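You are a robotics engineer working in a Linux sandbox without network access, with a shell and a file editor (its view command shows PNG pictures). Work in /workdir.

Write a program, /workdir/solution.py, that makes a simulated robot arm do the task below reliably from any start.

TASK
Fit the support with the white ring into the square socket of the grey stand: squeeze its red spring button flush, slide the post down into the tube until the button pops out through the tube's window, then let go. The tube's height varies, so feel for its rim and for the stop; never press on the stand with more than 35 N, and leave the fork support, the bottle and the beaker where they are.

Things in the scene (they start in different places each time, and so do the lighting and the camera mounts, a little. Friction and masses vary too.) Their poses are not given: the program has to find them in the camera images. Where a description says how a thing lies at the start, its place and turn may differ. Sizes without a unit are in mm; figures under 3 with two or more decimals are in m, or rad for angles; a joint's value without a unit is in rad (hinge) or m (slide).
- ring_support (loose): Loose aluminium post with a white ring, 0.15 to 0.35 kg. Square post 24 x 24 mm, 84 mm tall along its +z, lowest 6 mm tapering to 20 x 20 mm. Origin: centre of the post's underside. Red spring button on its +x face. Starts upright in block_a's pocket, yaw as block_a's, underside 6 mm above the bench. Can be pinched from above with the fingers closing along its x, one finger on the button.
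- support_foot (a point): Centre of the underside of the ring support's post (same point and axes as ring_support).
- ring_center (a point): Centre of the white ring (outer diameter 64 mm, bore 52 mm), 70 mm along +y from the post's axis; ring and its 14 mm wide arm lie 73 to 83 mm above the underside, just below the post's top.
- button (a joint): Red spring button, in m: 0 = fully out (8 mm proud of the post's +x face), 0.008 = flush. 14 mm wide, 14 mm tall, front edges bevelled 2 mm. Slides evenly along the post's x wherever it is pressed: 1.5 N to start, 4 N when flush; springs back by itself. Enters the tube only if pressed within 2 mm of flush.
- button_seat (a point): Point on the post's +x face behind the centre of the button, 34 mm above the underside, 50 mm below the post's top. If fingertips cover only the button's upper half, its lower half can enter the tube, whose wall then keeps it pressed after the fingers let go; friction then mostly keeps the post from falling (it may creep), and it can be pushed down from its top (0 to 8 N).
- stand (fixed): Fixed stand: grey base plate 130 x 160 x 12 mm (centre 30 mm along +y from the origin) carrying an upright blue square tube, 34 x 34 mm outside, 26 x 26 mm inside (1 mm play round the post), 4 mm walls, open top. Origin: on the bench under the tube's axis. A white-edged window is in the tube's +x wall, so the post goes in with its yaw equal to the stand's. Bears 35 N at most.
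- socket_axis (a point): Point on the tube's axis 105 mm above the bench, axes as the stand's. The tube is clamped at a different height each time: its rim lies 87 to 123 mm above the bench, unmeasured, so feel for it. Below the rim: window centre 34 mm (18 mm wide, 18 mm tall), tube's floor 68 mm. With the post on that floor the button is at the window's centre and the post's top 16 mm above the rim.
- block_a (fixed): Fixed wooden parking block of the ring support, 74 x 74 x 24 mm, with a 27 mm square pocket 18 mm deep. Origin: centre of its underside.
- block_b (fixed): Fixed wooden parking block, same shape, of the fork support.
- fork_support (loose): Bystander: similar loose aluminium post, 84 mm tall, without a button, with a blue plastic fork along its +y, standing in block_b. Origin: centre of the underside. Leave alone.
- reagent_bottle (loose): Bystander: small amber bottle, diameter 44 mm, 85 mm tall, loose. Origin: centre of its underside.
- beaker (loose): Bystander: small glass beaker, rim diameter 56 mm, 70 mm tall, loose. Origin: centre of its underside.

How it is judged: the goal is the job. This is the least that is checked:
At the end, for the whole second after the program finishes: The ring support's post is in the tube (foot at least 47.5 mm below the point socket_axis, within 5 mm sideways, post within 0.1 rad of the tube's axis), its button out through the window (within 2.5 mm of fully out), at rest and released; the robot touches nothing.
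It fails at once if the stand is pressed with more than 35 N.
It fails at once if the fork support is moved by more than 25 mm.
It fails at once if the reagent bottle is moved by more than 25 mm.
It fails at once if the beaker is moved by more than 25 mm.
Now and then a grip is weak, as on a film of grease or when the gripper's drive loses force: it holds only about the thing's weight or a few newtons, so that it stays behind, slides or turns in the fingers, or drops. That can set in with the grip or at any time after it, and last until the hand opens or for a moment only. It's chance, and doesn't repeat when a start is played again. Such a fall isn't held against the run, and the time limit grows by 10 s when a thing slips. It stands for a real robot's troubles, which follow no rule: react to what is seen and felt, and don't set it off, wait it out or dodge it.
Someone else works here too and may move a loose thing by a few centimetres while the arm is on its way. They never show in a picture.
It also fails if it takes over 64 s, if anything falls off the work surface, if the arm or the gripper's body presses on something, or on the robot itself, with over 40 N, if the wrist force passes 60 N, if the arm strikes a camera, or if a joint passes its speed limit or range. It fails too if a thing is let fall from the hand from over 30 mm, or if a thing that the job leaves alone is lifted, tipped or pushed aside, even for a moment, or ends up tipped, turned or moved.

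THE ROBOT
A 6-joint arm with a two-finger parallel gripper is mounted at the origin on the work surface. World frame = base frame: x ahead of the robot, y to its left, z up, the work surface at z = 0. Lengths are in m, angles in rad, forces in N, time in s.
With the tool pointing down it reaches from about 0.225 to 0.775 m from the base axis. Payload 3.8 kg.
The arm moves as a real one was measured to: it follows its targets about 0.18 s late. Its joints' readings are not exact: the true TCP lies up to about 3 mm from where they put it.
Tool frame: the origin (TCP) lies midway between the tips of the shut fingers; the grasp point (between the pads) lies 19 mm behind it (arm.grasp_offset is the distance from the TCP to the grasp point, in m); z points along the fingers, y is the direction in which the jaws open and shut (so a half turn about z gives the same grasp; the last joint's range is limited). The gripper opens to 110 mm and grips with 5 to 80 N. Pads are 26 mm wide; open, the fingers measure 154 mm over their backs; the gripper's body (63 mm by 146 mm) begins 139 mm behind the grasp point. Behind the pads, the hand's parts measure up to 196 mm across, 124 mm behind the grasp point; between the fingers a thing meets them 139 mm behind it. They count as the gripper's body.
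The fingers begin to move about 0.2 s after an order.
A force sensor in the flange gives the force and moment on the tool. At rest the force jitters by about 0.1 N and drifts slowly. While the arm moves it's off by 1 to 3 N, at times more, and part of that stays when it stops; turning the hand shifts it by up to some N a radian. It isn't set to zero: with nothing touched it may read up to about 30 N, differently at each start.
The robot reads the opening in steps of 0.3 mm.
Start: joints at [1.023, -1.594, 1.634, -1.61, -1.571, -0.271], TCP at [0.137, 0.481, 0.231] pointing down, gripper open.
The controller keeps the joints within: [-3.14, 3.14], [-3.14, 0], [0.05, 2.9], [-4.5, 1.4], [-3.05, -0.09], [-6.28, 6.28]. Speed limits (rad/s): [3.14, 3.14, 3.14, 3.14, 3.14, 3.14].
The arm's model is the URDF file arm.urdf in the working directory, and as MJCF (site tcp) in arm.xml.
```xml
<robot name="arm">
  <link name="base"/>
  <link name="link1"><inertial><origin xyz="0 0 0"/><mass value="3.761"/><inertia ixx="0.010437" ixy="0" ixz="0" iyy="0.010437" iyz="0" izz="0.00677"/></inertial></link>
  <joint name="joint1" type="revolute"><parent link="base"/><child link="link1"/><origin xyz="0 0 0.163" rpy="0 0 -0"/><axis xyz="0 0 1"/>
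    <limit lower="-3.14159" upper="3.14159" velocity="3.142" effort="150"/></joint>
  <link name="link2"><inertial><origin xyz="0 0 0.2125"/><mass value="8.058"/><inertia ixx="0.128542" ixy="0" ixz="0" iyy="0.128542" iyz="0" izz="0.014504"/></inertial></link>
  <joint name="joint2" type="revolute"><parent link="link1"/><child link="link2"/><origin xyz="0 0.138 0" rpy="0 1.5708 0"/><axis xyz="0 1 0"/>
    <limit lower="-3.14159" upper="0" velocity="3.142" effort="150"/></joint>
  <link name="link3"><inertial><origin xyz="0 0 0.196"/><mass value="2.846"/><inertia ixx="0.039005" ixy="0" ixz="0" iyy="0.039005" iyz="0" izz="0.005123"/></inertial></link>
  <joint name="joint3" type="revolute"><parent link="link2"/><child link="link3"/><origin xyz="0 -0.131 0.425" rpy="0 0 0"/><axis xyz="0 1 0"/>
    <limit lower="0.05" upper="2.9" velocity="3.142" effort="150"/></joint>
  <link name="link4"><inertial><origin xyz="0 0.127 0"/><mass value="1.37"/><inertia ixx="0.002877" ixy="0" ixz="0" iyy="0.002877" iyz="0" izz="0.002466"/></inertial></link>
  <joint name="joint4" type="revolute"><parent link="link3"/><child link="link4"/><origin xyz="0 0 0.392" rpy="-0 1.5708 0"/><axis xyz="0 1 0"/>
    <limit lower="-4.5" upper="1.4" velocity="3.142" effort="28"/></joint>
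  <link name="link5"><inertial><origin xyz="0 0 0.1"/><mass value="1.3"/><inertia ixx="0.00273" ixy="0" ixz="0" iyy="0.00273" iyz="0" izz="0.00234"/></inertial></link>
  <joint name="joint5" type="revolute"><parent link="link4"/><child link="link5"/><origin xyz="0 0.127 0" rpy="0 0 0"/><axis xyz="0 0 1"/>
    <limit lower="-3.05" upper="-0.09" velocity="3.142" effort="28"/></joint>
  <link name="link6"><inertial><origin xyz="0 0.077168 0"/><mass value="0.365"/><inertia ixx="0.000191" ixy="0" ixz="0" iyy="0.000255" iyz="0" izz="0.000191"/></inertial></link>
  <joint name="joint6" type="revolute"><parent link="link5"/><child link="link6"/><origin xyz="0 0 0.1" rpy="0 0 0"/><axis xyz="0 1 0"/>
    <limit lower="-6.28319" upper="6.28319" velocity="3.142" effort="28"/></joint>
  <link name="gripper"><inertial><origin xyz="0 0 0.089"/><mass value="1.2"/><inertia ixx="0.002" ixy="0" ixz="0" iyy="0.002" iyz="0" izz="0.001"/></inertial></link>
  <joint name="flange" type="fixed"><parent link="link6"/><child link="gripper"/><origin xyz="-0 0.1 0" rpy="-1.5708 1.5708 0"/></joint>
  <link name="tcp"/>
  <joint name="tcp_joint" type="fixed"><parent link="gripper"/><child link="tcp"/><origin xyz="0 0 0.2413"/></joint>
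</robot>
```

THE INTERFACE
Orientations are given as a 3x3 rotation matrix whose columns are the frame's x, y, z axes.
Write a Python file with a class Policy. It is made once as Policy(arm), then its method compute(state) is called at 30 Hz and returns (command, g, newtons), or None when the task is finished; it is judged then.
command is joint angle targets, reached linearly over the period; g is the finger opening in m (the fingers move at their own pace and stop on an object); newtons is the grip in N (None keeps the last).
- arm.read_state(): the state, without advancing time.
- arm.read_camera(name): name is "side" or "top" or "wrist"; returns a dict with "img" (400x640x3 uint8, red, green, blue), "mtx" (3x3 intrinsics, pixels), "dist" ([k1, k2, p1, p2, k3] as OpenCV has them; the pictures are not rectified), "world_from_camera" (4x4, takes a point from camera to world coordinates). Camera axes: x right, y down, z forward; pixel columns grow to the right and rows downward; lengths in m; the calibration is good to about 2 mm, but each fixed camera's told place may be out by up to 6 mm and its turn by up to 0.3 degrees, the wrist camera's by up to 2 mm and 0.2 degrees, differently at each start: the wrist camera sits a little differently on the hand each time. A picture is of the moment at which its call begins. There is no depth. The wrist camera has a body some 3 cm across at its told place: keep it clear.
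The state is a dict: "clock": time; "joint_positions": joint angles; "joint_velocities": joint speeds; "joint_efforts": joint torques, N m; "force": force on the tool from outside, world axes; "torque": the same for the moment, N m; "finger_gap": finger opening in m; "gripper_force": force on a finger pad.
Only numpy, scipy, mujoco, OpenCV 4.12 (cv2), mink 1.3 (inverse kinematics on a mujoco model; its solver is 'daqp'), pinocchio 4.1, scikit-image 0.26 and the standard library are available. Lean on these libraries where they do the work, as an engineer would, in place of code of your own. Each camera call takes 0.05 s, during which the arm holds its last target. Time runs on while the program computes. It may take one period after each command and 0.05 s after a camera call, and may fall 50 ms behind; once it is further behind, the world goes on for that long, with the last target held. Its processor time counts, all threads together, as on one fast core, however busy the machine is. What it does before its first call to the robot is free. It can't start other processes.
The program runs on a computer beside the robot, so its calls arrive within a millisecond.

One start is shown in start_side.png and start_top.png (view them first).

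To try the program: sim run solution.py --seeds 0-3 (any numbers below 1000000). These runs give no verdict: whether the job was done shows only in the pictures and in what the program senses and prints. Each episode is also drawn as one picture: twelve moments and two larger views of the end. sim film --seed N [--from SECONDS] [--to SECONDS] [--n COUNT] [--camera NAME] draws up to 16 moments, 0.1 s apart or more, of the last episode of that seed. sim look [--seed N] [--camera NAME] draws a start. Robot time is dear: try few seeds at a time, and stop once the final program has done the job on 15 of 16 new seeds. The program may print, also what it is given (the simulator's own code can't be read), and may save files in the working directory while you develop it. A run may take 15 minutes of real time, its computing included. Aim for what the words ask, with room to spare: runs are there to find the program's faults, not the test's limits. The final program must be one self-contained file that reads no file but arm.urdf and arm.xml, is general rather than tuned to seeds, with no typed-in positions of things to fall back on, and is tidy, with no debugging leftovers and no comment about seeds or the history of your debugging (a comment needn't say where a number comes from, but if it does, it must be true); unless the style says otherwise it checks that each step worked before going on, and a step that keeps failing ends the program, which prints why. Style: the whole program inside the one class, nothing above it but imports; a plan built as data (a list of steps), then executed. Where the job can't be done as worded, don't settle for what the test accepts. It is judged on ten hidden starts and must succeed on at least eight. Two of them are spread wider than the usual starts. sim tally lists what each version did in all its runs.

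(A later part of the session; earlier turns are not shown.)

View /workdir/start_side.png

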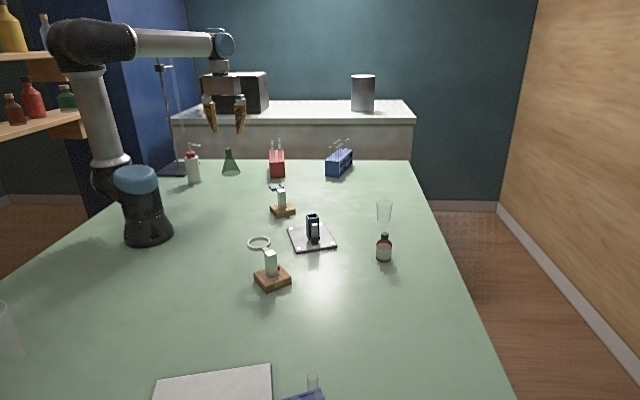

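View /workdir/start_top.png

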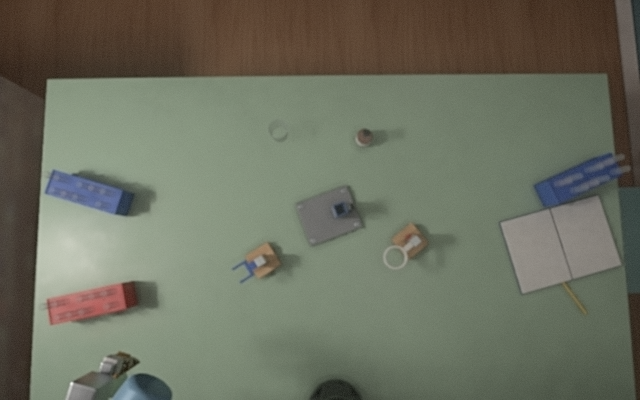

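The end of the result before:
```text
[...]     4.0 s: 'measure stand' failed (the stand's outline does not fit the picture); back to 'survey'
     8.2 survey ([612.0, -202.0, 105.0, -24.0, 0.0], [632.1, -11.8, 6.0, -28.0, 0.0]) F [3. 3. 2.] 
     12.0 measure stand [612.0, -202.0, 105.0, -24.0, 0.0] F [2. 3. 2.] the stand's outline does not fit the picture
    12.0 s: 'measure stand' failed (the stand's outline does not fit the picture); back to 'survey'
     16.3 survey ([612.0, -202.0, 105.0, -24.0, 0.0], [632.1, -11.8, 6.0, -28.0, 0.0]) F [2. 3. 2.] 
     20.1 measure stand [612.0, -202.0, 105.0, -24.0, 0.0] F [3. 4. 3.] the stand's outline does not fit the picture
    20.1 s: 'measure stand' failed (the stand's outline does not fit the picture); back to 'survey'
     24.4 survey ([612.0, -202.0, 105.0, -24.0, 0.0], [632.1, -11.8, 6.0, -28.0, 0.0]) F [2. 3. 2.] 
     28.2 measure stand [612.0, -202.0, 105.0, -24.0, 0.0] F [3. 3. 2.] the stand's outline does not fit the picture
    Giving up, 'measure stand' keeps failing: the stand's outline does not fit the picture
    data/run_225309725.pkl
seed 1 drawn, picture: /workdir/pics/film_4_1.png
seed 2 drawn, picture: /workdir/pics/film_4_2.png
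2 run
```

```bash
cd /workdir; cat > u.py <<'E'
import pickle,cv2,numpy as np,solution,glob
np.set_printoptions(precision=2,suppress=True,linewidth=200)
P=solution.Policy(None)
def f(T): return None if T is None else np.r_[T[:3,3]*1000,np.degrees(P.yaw(T)),np.degrees(np.arcsin(T[2,1]))].round(2)
def load(n): return pickle.load(open(f'data/run_{n}.pkl','rb'))
def sheet(ims,c=3):
    ims=list(ims)
    while len(ims)%c: ims.append(ims[0]*0)
    cv2.imwrite('m.png',np.vstack([np.hstack(ims[i:i+c]) for i in range(0,len(ims),c)])[...,::-1])
E
python - <<'E'
from u import *
L,p=load(225313335);L2,p2=load(225309725)
for n,r in L[::2]:
    if n in('insert','release','push home'):print(n,r)
sheet([x[2]['img'] for x in p[2:]+p2[2:3]])
E
```

View /workdir/m.png

View /workdir/pics/film_4_1.png

```text
insert [ 15.62 585.03 -21.79 176.41 584.89 -21.63 176.25   3.27   0.07  -4.27  21.8   49.98]
insert [ 15.73 584.98 -21.73 174.69 584.9  -21.74 176.24   3.34   0.34  -4.42  21.8   49.98]
insert [ 15.8  584.85 -21.59 170.89 584.93 -21.75 176.17   3.32   0.13  -4.28  21.8   49.98]
insert [ 15.87 584.73 -21.45 167.   584.95 -21.72 175.3    2.94  -0.38  -3.62  21.8   49.98]
insert [ 15.93 584.67 -21.38 165.08 584.84 -21.6  173.16   3.05   0.12  -3.26  21.8   49.98]
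insert [ 16.   584.66 -21.38 164.94 584.74 -21.53 170.38   3.37  -0.79  -3.79  21.8   49.98]
insert [ 16.07 584.66 -21.38 164.94 584.62 -21.48 167.87   2.89  -0.35  -4.56  21.8   49.98]
insert [ 16.13 584.66 -21.38 164.94 584.52 -21.37 166.31   2.8   -0.22  -4.33  21.8   49.98]
insert [ 16.2  584.66 -21.38 164.94 584.5  -21.35 165.48   2.71  -0.14  -3.97  21.8   49.98]
insert [ 16.27 584.66 -21.38 164.94 584.51 -21.34 165.09   2.96   0.08  -3.79  21.8   49.98]
insert [ 16.33 584.66 -21.38 164.94 584.51 -21.34 164.9    3.33  -0.03  -3.67  21.8   49.98]
insert [ 16.4  584.66 -21.38 164.94 584.51 -21.37 164.78   3.42  -0.4   -3.84  21.8   49.98]
insert [ 16.47 584.66 -21.38 164.94 584.51 -21.33 164.72   3.27  -0.14  -3.62  21.8   49.98]
insert [ 16.53 584.66 -21.38 164.94 584.52 -21.35 164.72   3.24   0.11  -3.84  21.8   49.98]
insert [ 16.6  584.66 -21.38 164.27 584.51 -21.34 164.69   3.17  -0.17  -3.87  21.8   49.98]
insert [ 16.67 584.66 -21.38 163.61 584.55 -21.34 164.65   3.16  -0.26  -3.75  21.8   49.98]
insert [ 16.73 584.66 -21.38 162.94 584.55 -21.35 164.4    3.25  -0.27  -3.42  21.8   49.98]
insert [ 16.8  584.66 -21.38 162.27 584.53 -21.35 163.92   3.04  -0.3   -3.78  21.8   49.98]
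insert [ 16.87 584.66 -21.38 161.61 584.53 -21.33 163.36   3.48  -0.22  -3.83  21.8   49.98]
insert [ 16.93 584.66 -21.38 160.94 584.53 -21.36 162.75   3.4   -0.11  -3.78  21.8   49.98]
insert [ 17.   584.66 -21.38 160.27 584.52 -21.37 162.07   3.17  -0.07  -3.33  21.8   49.98]
insert [ 17.07 584.66 -21.38 159.61 584.54 -21.33 161.48   2.91  -0.27  -4.01  21.8   49.98]
insert [ 17.13 584.66 -21.38 158.94 584.51 -21.33 160.76   2.85  -0.02  -3.53  21.8   49.98]
insert [ 17.2  584.66 -21.38 158.27 584.5  -21.33 160.11   3.34  -0.02  -3.95  21.8   49.98]
insert [ 17.27 584.66 -21.38 157.61 584.52 -21.31 159.47   3.28  -0.31  -3.91  21.8   49.98]
insert [ 17.33 584.66 -21.38 156.94 584.53 -21.32 158.8    2.86  -0.22  -4.27  21.8   49.98]
insert [ 17.4  584.66 -21.38 156.27 584.51 -21.34 158.11   3.32  -0.37  -3.77  21.8   49.98]
insert [ 17.47 584.66 -21.38 155.61 584.52 -21.38 157.44   3.39  -0.1   -3.81  21.8   49.98]
insert [ 17.53 584.66 -21.38 154.94 584.54 -21.35 156.79   3.58  -0.15  -3.85  21.8   49.98]
insert [ 17.6  584.66 -21.38 154.27 584.52 -21.31 156.11   3.37  -0.19  -3.47  21.8   49.98]
insert [ 17.67 584.66 -21.38 153.61 584.53 -21.35 155.46   3.05  -0.07  -3.79  21.8   49.98]
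insert [ 17.73 584.66 -21.38 152.94 584.52 -21.36 154.81   3.38   0.13  -3.72  21.8   49.98]
insert [ 17.8  584.66 -21.38 152.27 584.52 -21.32 154.13   2.86   0.12  -3.76  21.8   49.98]
insert [ 17.87 584.66 -21.38 151.61 584.52 -21.37 153.45   3.7    0.1   -3.49  21.8   49.98]
insert [ 17.93 584.66 -21.38 150.94 584.56 -21.33 152.81   3.72   0.7   -3.46  21.8   49.98]
insert [ 18.   584.66 -21.38 150.27 584.63 -21.33 152.18   3.92   0.33  -3.29  21.8   49.98]
insert [ 18.07 584.66 -21.38 149.61 584.63 -21.32 151.53   4.09   0.47  -3.4   21.8   49.98]
insert [ 18.13 584.66 -21.38 148.94 584.63 -21.31 150.86   4.01   0.3   -3.46  21.8   49.98]
insert [ 18.2  584.66 -21.38 148.27 584.64 -21.26 150.19   4.39   0.04  -3.29  21.8   49.98]
insert [ 18.27 584.66 -21.38 147.61 584.65 -21.29 149.54   4.41   0.    -3.59  21.8   49.98]
insert [ 18.33 584.66 -21.38 146.94 584.67 -21.28 148.89   4.45  -0.03  -3.73  21.8   49.98]
insert [ 18.4  584.66 -21.38 146.27 584.64 -21.3  148.2    4.64   0.04  -3.7   21.8   49.98]
insert [ 18.47 584.66 -21.38 145.61 584.65 -21.29 147.55   4.06  -0.05  -3.09  21.8   49.98]
insert [ 18.53 584.66 -21.38 144.94 584.65 -21.3  146.87   4.12   0.25  -3.05  21.8   49.98]
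insert [ 18.6  584.66 -21.38 144.27 584.64 -21.29 146.18   3.94   0.32  -3.64  21.8   49.98]
insert [ 18.67 584.66 -21.38 143.61 584.66 -21.29 145.55   4.46  -0.08  -3.73  21.8   49.98]
insert [ 18.73 584.66 -21.38 142.94 584.67 -21.28 144.86   4.49  -0.42  -3.64  21.8   49.98]
insert [ 18.8  584.66 -21.38 142.27 584.66 -21.3  144.21   4.47   0.03  -3.79  21.8   49.98]
insert [ 18.87 584.66 -21.38 141.61 584.68 -21.3  143.57   4.56  -0.1   -3.24  21.8   49.98]
insert [ 18.93 584.66 -21.38 140.94 584.65 -21.28 142.88   4.28  -0.11  -3.12  21.8   49.98]
insert [ 19.   584.66 -21.38 140.27 584.65 -21.28 142.21   4.38   0.11  -3.69  21.8   49.98]
insert [ 19.07 584.66 -21.38 139.61 584.67 -21.28 141.55   4.33  -0.09  -3.56  21.8   49.98]
insert [ 19.13 584.66 -21.38 138.94 584.66 -21.3  140.87   4.48   0.    -3.53  21.8   49.98]
insert [ 19.2  584.66 -21.38 138.27 584.67 -21.26 140.22   4.22   0.1   -3.32  21.8   49.98]
insert [ 19.27 584.66 -21.38 137.61 584.68 -21.29 139.57   4.37  -0.19  -3.63  21.8   49.98]
insert [ 19.33 584.66 -21.38 136.94 584.66 -21.27 138.86   4.33   0.04  -3.38  21.8   49.98]
insert [ 19.4  584.66 -21.38 136.27 584.68 -21.28 138.23   4.88   0.02  -3.75  21.8   49.98]
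insert [ 19.47 584.66 -21.38 135.61 584.66 -21.29 137.53   4.3   -0.18  -3.5   21.8   49.98]
insert [ 19.53 584.66 -21.38 134.94 584.67 -21.28 136.87   4.68  -0.11  -3.62  21.8   49.98]
insert [ 19.6  584.66 -21.38 134.27 584.66 -21.27 136.23   4.37   0.14  -3.21  21.8   49.98]
insert [ 19.67 584.66 -21.38 133.61 584.68 -21.28 135.56   3.96   0.23  -3.5   21.8   49.98]
insert [ 19.73 584.66 -21.38 132.94 584.69 -21.29 134.88   4.12   0.08  -3.51  21.8   49.98]
insert [ 19.8  584.66 -21.38 132.27 584.69 -21.31 134.24   4.69  -0.23  -3.42  21.8   49.98]
insert [ 19.87 584.66 -21.38 131.61 584.66 -21.28 133.55   4.55   0.16  -3.77  21.8   49.98]
insert [ 19.93 584.66 -21.38 130.94 584.67 -21.28 132.87   4.31   0.09  -3.41  21.8   49.98]
insert [ 20.   584.66 -21.38 130.27 584.67 -21.29 132.24   4.4    0.53  -3.62  21.8   49.98]
insert [ 20.07 584.66 -21.38 129.61 584.68 -21.26 131.56   3.79   0.09  -3.31  21.8   49.98]
insert [ 20.13 584.66 -21.38 128.94 584.67 -21.26 130.87   4.2    0.27  -3.37  21.8   49.98]
insert [ 20.2  584.66 -21.38 128.27 584.7  -21.28 130.24   4.37   0.68  -3.02  21.8   49.98]
insert [ 20.27 584.66 -21.38 127.74 584.7  -21.3  129.58   4.65   0.63  -3.84  21.8   49.98]
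insert [ 20.33 584.66 -21.38 127.34 584.7  -21.29 128.9    4.46   0.37  -3.91  21.8   49.98]
insert [ 20.4  584.66 -21.38 126.94 584.69 -21.28 128.31   4.32   0.05  -3.81  21.8   49.98]
insert [ 20.47 584.66 -21.38 126.54 584.66 -21.28 127.75   4.64   0.13  -3.75  21.8   49.98]
insert [ 20.53 584.66 -21.38 126.14 584.67 -21.28 127.29   4.58   0.17  -3.51  21.8   49.98]
insert [ 20.6  584.66 -21.38 125.74 584.68 -21.29 126.88   4.26   0.41  -3.54  21.8   49.98]
insert [ 20.67 584.66 -21.38 125.34 584.7  -21.26 126.47   4.65   0.14  -3.69  21.8   49.98]
insert [ 20.73 584.66 -21.38 124.94 584.68 -21.28 126.06   4.49  -0.02  -3.02  21.8   49.98]
insert [ 20.8  584.66 -21.38 124.54 584.68 -21.27 125.65   4.53  -0.14  -3.48  21.8   49.98]
insert [ 20.87 584.66 -21.38 124.14 584.7  -21.28 125.25   4.54  -0.25  -3.48  21.8   49.98]
insert [ 20.93 584.66 -21.38 123.74 584.7  -21.27 124.87   4.61   0.03  -3.57  21.8   49.98]
insert [ 21.   584.66 -21.38 123.34 584.69 -21.27 124.46   4.53   0.3   -3.36  21.8   49.98]
insert [ 21.07 584.66 -21.38 122.94 584.68 -21.29 124.06   4.5    0.37  -3.25  21.8   49.98]
insert [ 21.13 584.66 -21.38 122.54 584.67 -21.25 123.65   4.54   0.35  -3.46  21.8   49.98]
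insert [ 21.2  584.66 -21.38 122.14 584.71 -21.28 123.29   4.84   0.46  -3.64  21.8   49.98]
insert [ 21.27 584.66 -21.38 121.74 584.71 -21.27 122.88   5.08   0.22  -3.74  21.8   49.98]
insert [ 21.33 584.66 -21.38 121.34 584.7  -21.27 122.44   4.54   0.51  -3.06  21.8   50.16]
insert [ 21.4  584.66 -21.38 120.94 584.71 -21.28 122.13   4.03   0.47  -1.56  21.8   51.28]
insert [ 21.47 584.66 -21.38 120.55 584.78 -21.32 121.83   3.97   0.39  -0.2   21.8   52.48]
insert [ 21.53 584.66 -21.38 120.19 584.9  -21.32 121.6    4.35   0.74   0.84  21.8   53.43]
insert [ 21.6  584.66 -21.38 119.86 584.98 -21.28 121.26   4.55   0.68   1.64  21.8   54.39]
insert [ 21.67 584.68 -21.37 119.56 585.13 -21.29 121.04   6.68   1.28   1.53  21.8   53.46]
insert [ 21.73 584.71 -21.36 119.27 585.23 -21.26 120.73   6.29   0.93   2.37  21.8   54.11]
insert [ 21.8  584.73 -21.35 120.77 585.31 -21.24 120.47   5.93   1.54   4.24  21.8   55.22]
insert [ 21.87 584.73 -21.35 120.77 585.38 -21.25 120.34   5.28   1.21   5.46  21.8   56.32]
insert [ 21.93 584.73 -21.35 120.77 585.29 -21.2  120.53   6.16   1.33   0.8   21.8   55.44]
insert [ 22.   584.73 -21.35 120.77 585.26 -21.2  120.69   7.08   0.9   -1.29  21.8   54.8 ]
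insert [ 22.07 584.73 -21.35 120.77 585.24 -21.19 120.76   7.78   1.15  -1.93  21.8   54.39]
release [ 22.13 584.73 -21.35 120.77 585.24 -21.21 120.85   7.7    1.25  -2.49  21.8   54.16]
release [ 22.2  584.73 -21.35 120.77 585.22 -21.21 120.89   7.5    0.76  -2.07  21.8   54.05]
release [ 22.27 584.73 -21.35 120.77 585.24 -21.2  120.9    7.84   0.78  -2.7   21.8   54.02]
release [ 22.33 584.73 -21.35 120.77 585.44 -21.12 121.02   2.82   2.84  20.9   26.54  15.63]
release [ 22.4  584.73 -21.35 120.77 585.06 -21.37 121.23   2.78   0.24  -1.73  45.19   0.  ]
release [ 22.47 584.73 -21.35 120.77 584.73 -21.31 120.82   2.93  -0.09  -1.39  51.82   0.  ]
release [ 22.53 584.73 -21.35 121.21 584.7  -21.35 120.78   3.13   0.06  -1.44  53.4    0.  ]
release [ 22.6  584.73 -21.35 123.74 584.71 -21.36 120.8    3.08   0.11  -1.4   53.72   0.  ]
release [ 22.67 584.73 -21.35 129.26 584.67 -21.33 121.08   3.42  -0.38  -2.01  54.04   0.  ]
release [ 22.73 584.73 -21.35 137.61 584.61 -21.3  122.4    3.29  -0.78  -2.69  54.04   0.  ]
release [ 22.8  584.73 -21.35 147.9  584.58 -21.32 125.59   2.81   0.27  -2.79  54.04   0.  ]
release [ 22.87 584.73 -21.35 158.78 584.58 -21.32 131.1    3.67  -0.18  -2.81  54.04   0.  ]
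release [ 22.93 584.73 -21.35 168.82 584.7  -21.34 138.77   3.82   0.24  -2.03  54.04   0.  ]
release [ 23.   584.73 -21.35 176.73 584.85 -21.42 147.95   3.35   0.14  -1.68  54.04   0.  ]
release [ 23.07 584.73 -21.35 181.72 584.97 -21.42 157.54   3.55   0.25  -2.19  54.04   0.  ]
release [ 23.13 584.73 -21.35 183.79 585.02 -21.45 166.38   2.8   -0.18  -2.35  54.04   0.  ]
release [ 23.2  584.73 -21.35 184.04 585.06 -21.43 173.54   4.07   0.1   -1.3   54.04   0.  ]
release [ 23.27 584.73 -21.35 184.04 585.03 -21.42 178.41   3.25   0.07  -1.45  54.04   0.  ]
release [ 23.33 584.73 -21.35 184.04 584.95 -21.41 181.24   2.73   0.02  -1.28  54.04   0.  ]
release [ 23.4  584.73 -21.35 184.04 584.87 -21.4  182.66   3.33  -0.44  -1.98  54.04   0.  ]
release [ 23.47 584.73 -21.35 184.04 584.8  -21.38 183.36   3.31  -0.15  -1.74  54.04   0.  ]
push home [ 23.58 584.69 -21.38 182.93 584.76 -21.36 183.85   2.98   0.27  -2.14  54.04   0.  ]
push home [ 23.65 584.47 -21.54 177.31 584.75 -21.39 183.89   2.96  -0.14  -1.91  54.04   0.  ]
push home [ 23.72 584.11 -21.81 167.62 584.79 -21.42 183.23   3.02  -0.4   -1.37  54.04   0.  ]
push home [ 23.78 583.71 -22.1  157.3  584.79 -21.55 180.39   3.64  -0.17  -0.19  49.3    0.  ]
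push home [ 23.85 583.44 -22.3  150.19 584.65 -21.71 174.63   3.27  -0.54  -0.45  28.12   0.  ]
push home [ 23.92 583.36 -22.36 147.91 584.31 -21.89 166.86   2.93  -0.88  -1.27   7.58   0.  ]
push home [ 23.98 583.36 -22.37 147.87 583.88 -22.07 159.33   3.67   0.88  -1.84   1.9    0.  ]
push home [ 24.05 583.36 -22.37 147.87 583.53 -22.18 153.94   2.94  -0.1   -2.31   0.63   0.  ]
push home [ 24.12 583.36 -22.37 147.87 583.37 -22.25 150.89   3.44  -0.16  -1.93   0.32   0.  ]
push home [ 24.18 583.36 -22.37 147.87 583.38 -22.32 149.38   3.04  -0.03  -1.02   0.32   0.  ]
push home [ 24.25 583.36 -22.37 147.87 583.34 -22.32 148.61   3.38  -0.08  -0.98   0.32   0.  ]
push home [ 24.32 583.36 -22.37 147.87 583.35 -22.36 148.22   3.15  -0.58  -1.47   0.32   0.  ]
push home [ 24.38 583.36 -22.37 147.87 583.37 -22.36 148.05   3.15   0.1   -1.58   0.32   0.  ]
push home [ 24.45 583.36 -22.37 147.87 583.37 -22.37 147.97   3.07  -0.    -1.07   0.32   0.  ]
push home [ 24.52 583.36 -22.37 147.67 583.35 -22.36 147.93   3.12   0.33  -1.48   0.32   0.  ]
push home [ 24.58 583.36 -22.37 147.27 583.36 -22.38 147.9    3.45   0.09  -1.44   0.32   0.  ]
push home [ 24.65 583.36 -22.37 146.87 583.36 -22.36 147.76   3.13   0.35  -1.37   0.32   0.  ]
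push home [ 24.72 583.36 -22.37 146.47 583.38 -22.37 147.58   3.25   0.43  -1.25   0.32   0.  ]
push home [ 24.78 583.36 -22.37 146.07 583.35 -22.35 147.24   3.25   0.47  -1.54   0.32   0.  ]
push home [ 24.85 583.36 -22.37 145.67 583.34 -22.37 146.87   3.69  -0.42  -1.04   0.32   0.  ]
push home [ 24.92 583.36 -22.37 145.27 583.36 -22.34 146.53   3.21   0.07  -1.24   0.32   0.  ]
push home [ 24.98 583.36 -22.37 144.87 583.37 -22.35 146.13   3.32  -0.07  -1.6    0.32   0.  ]
push home [ 25.05 583.36 -22.37 144.47 583.36 -22.37 145.72   3.18  -0.19  -1.37   0.32   0.  ]
push home [ 25.12 583.36 -22.37 144.07 583.36 -22.38 145.34   3.42  -0.26  -1.12   0.32   0.  ]
push home [ 25.18 583.36 -22.37 143.67 583.37 -22.36 144.92   3.36   0.04  -1.25   0.32   0.  ]
push home [ 25.25 583.36 -22.37 143.27 583.36 -22.36 144.5    3.52   0.03  -1.05   0.32   0.  ]
push home [ 25.32 583.36 -22.37 142.87 583.35 -22.36 144.12   3.64   0.03  -1.03   0.32   0.  ]
push home [ 25.38 583.36 -22.37 142.47 583.37 -22.37 143.74   3.29  -0.11  -1.27   0.32   0.  ]
push home [ 25.45 583.36 -22.37 142.07 583.34 -22.39 143.3    3.42  -0.32  -1.24   0.32   0.  ]
push home [ 25.52 583.36 -22.37 141.67 583.36 -22.38 142.93   3.09  -0.01  -1.53   0.32   0.  ]
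push home [ 25.58 583.36 -22.37 141.27 583.36 -22.37 142.53   3.28   0.15  -1.35   0.32   0.  ]
push home [ 25.65 583.36 -22.37 140.87 583.37 -22.41 142.14   3.42  -0.05  -1.45   0.32   0.  ]
push home [ 25.72 583.36 -22.37 140.47 583.35 -22.36 141.72   3.38   0.14  -1.58   0.32   0.  ]
push home [ 25.78 583.36 -22.37 140.07 583.35 -22.39 141.32   3.36  -0.01  -1.06   0.32   0.  ]
push home [ 25.85 583.36 -22.37 139.67 583.35 -22.37 140.94   3.87   0.23  -1.39   0.32   0.  ]
push home [ 25.92 583.36 -22.37 139.27 583.36 -22.37 140.52   3.42  -0.02  -1.45   0.32   0.  ]
push home [ 25.98 583.36 -22.37 138.87 583.36 -22.35 140.14   3.37  -0.01  -1.4    0.32   0.  ]
push home [ 26.05 583.36 -22.37 138.47 583.37 -22.38 139.74   3.86  -0.3   -1.18   0.32   0.  ]
push home [ 26.12 583.36 -22.37 138.07 583.36 -22.36 139.33   3.41  -0.42  -1.48   0.32   0.  ]
push home [ 26.18 583.36 -22.37 137.67 583.38 -22.37 138.94   3.31  -0.05  -1.53   0.32   0.  ]
push home [ 26.25 583.36 -22.37 137.27 583.35 -22.37 138.51   3.56  -0.18  -1.39   0.32   0.18]
push home [ 26.32 583.36 -22.37 136.87 583.44 -22.39 138.24   3.3   -0.17   1.46   0.32   1.4 ]
push home [ 26.38 583.36 -22.37 136.52 583.54 -22.41 138.04   2.49  -0.02   3.97   0.32   2.57]
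push home [ 26.45 583.36 -22.37 136.23 583.66 -22.45 137.86   2.16  -0.24   6.14   0.32   3.76]
push home [ 26.52 583.36 -22.37 136.01 583.77 -22.49 137.66   2.41   0.09   8.44   0.32   4.87]
push home [ 26.58 583.36 -22.37 135.85 583.9  -22.51 137.57   2.08  -0.01  10.33   0.32   5.86]
push home [ 26.65 583.36 -22.37 137.75 583.97 -22.51 137.45   1.73  -0.13  12.34   0.32   6.67]
push home [ 26.72 583.36 -22.37 137.75 584.03 -22.55 137.42   1.79   0.15  12.3    0.32   7.05]
push home [ 26.78 583.36 -22.37 137.75 583.9  -22.51 137.72   2.1    0.14   8.     0.32   4.63]
push home [ 26.85 583.36 -22.37 137.75 583.74 -22.46 137.91   2.3   -0.04   5.41   0.32   3.27]
push home [ 26.92 583.36 -22.37 137.75 583.64 -22.46 138.01   2.51  -0.09   3.91   0.32   2.62]
push home [ 26.98 583.36 -22.37 138.51 583.61 -22.45 138.09   2.59  -0.09   3.32   0.32   2.33]
push home [ 27.05 583.36 -22.37 142.02 583.56 -22.42 138.13   2.61  -0.01   2.92   0.32   2.07]
push home [ 27.12 583.36 -22.37 147.23 583.43 -22.38 138.5    3.17  -0.2   -0.97   0.32   0.35]
push home [ 27.18 583.36 -22.37 151.38 583.24 -22.33 140.02   2.85  -0.28  -2.55   0.32   0.  ]
push home [ 27.25 583.36 -22.37 152.73 583.27 -22.35 143.19   3.05  -0.06  -1.88   0.32   0.  ]
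```

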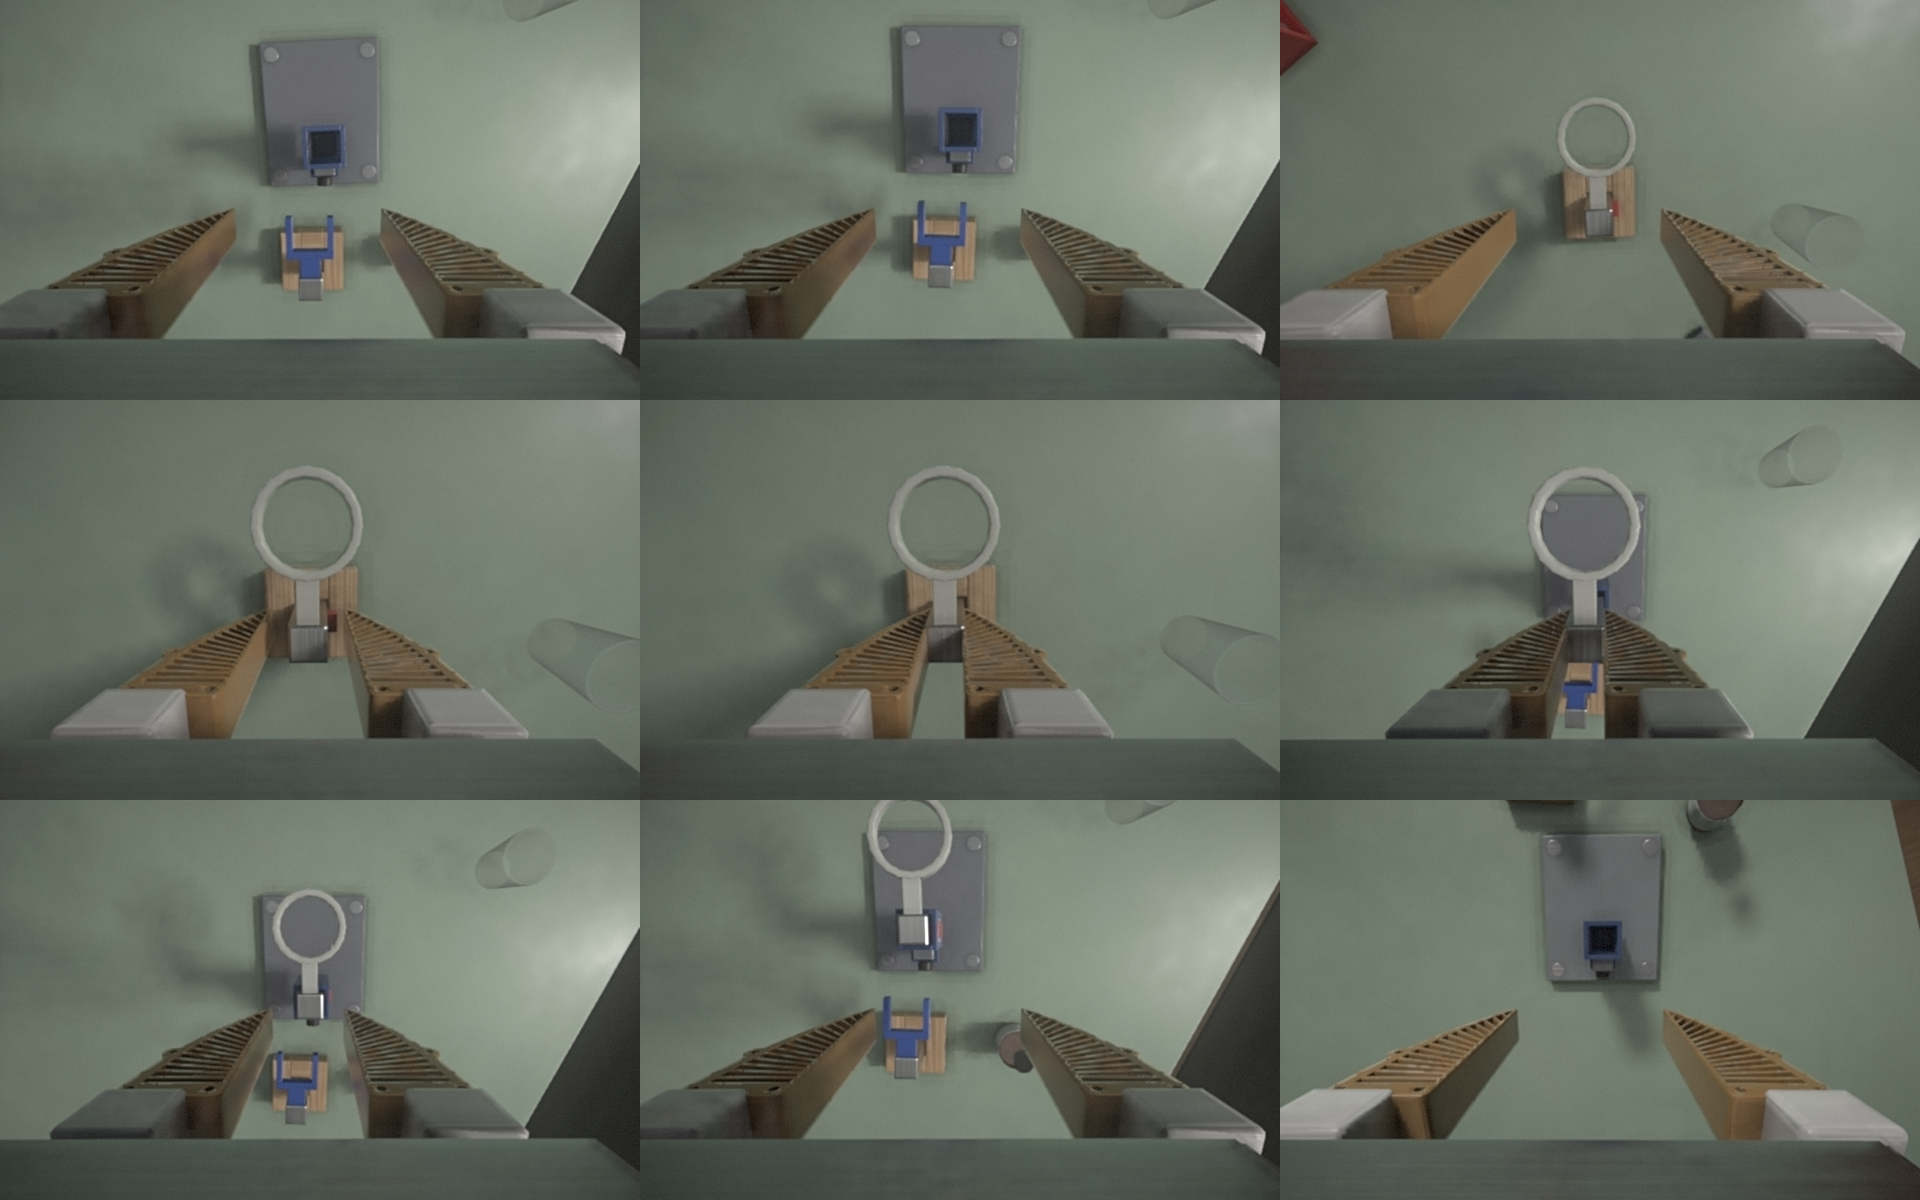

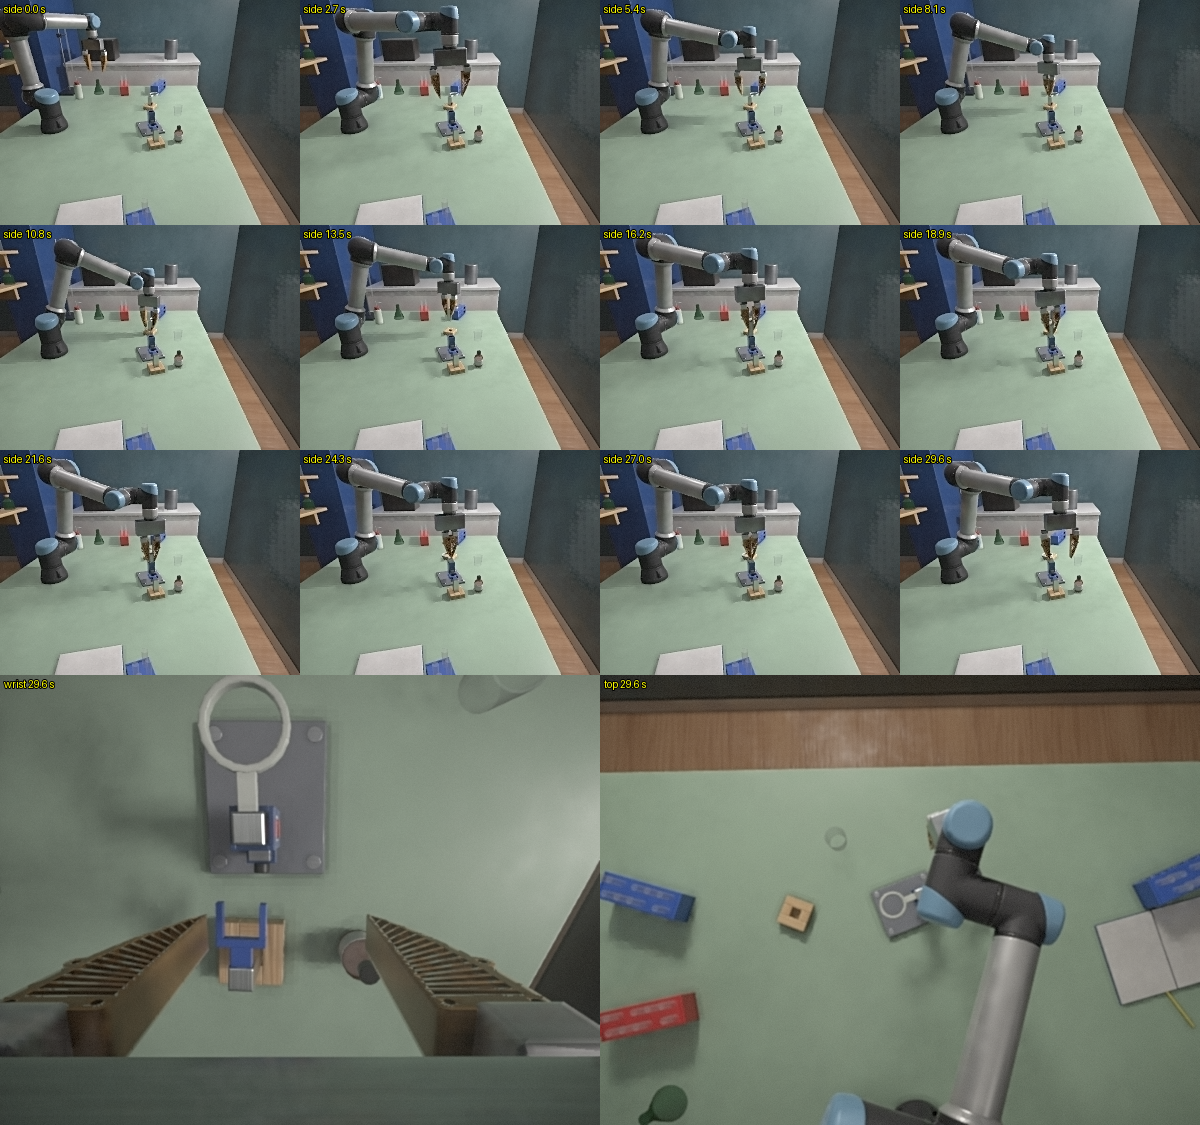

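```bash
cd /workdir; sim film --seed 1 --from 22.2 --to 23.3 --n 12 --camera wrist; python - <<'E'
from u import *
L2,p2=load(225309725)
o=P.fit_outline
def fo(*a):
    r=o(*a);print(r);return r
P.fit_outline=fo
v=p2[2][2]
P.fit_stand(v,P.pose(.612,-.202,.105,np.radians(-24)))
im=v['img'][20:200,240:400].astype(np.float32)
g=lambda w,k:np.repeat(np.clip(cv2.GaussianBlur(im,(0,0),.7)@np.float32(w)*k+128,0,255)[...,None],3,2)
sheet([cv2.resize(x.astype('u1'),None,fx=4,fy=4,interpolation=cv2.INTER_NEAREST) for x in (np.clip(im*1.5,0,255),g(P.GREY,5),g(P.BLUE,2.5))])
E
```

View /workdir/m.png

```text
picture: /workdir/pics/part_0_1.png
(array([ 0.61, -0.21, -0.41]), np.float64(0.421875))
(array([ 0.61, -0.21,  0.09]), np.float64(1.0))
```

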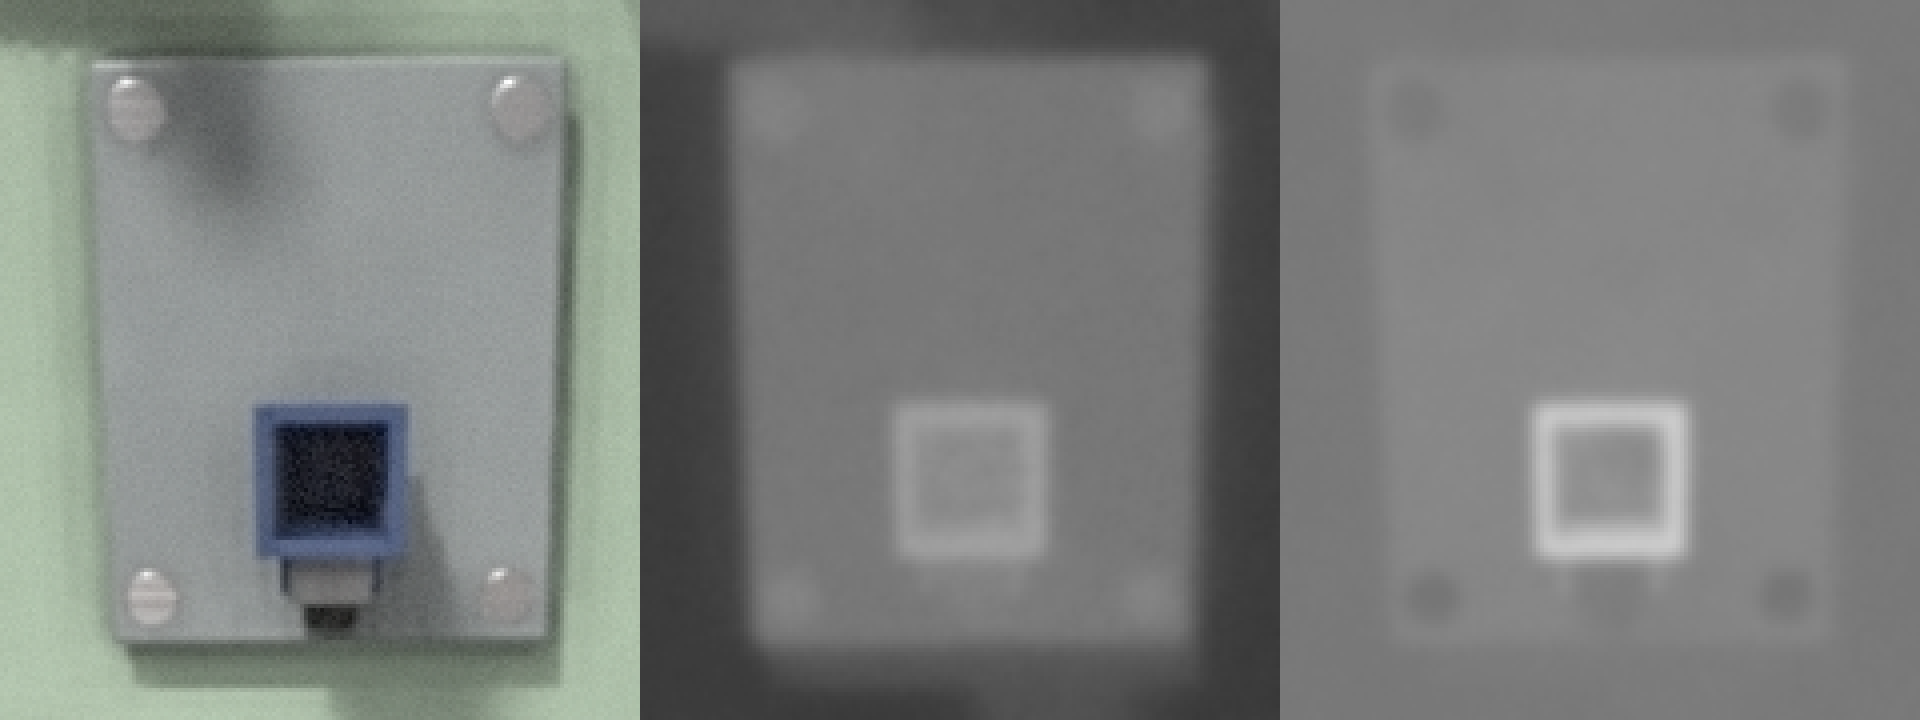

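View /workdir/pics/part_0_1.png

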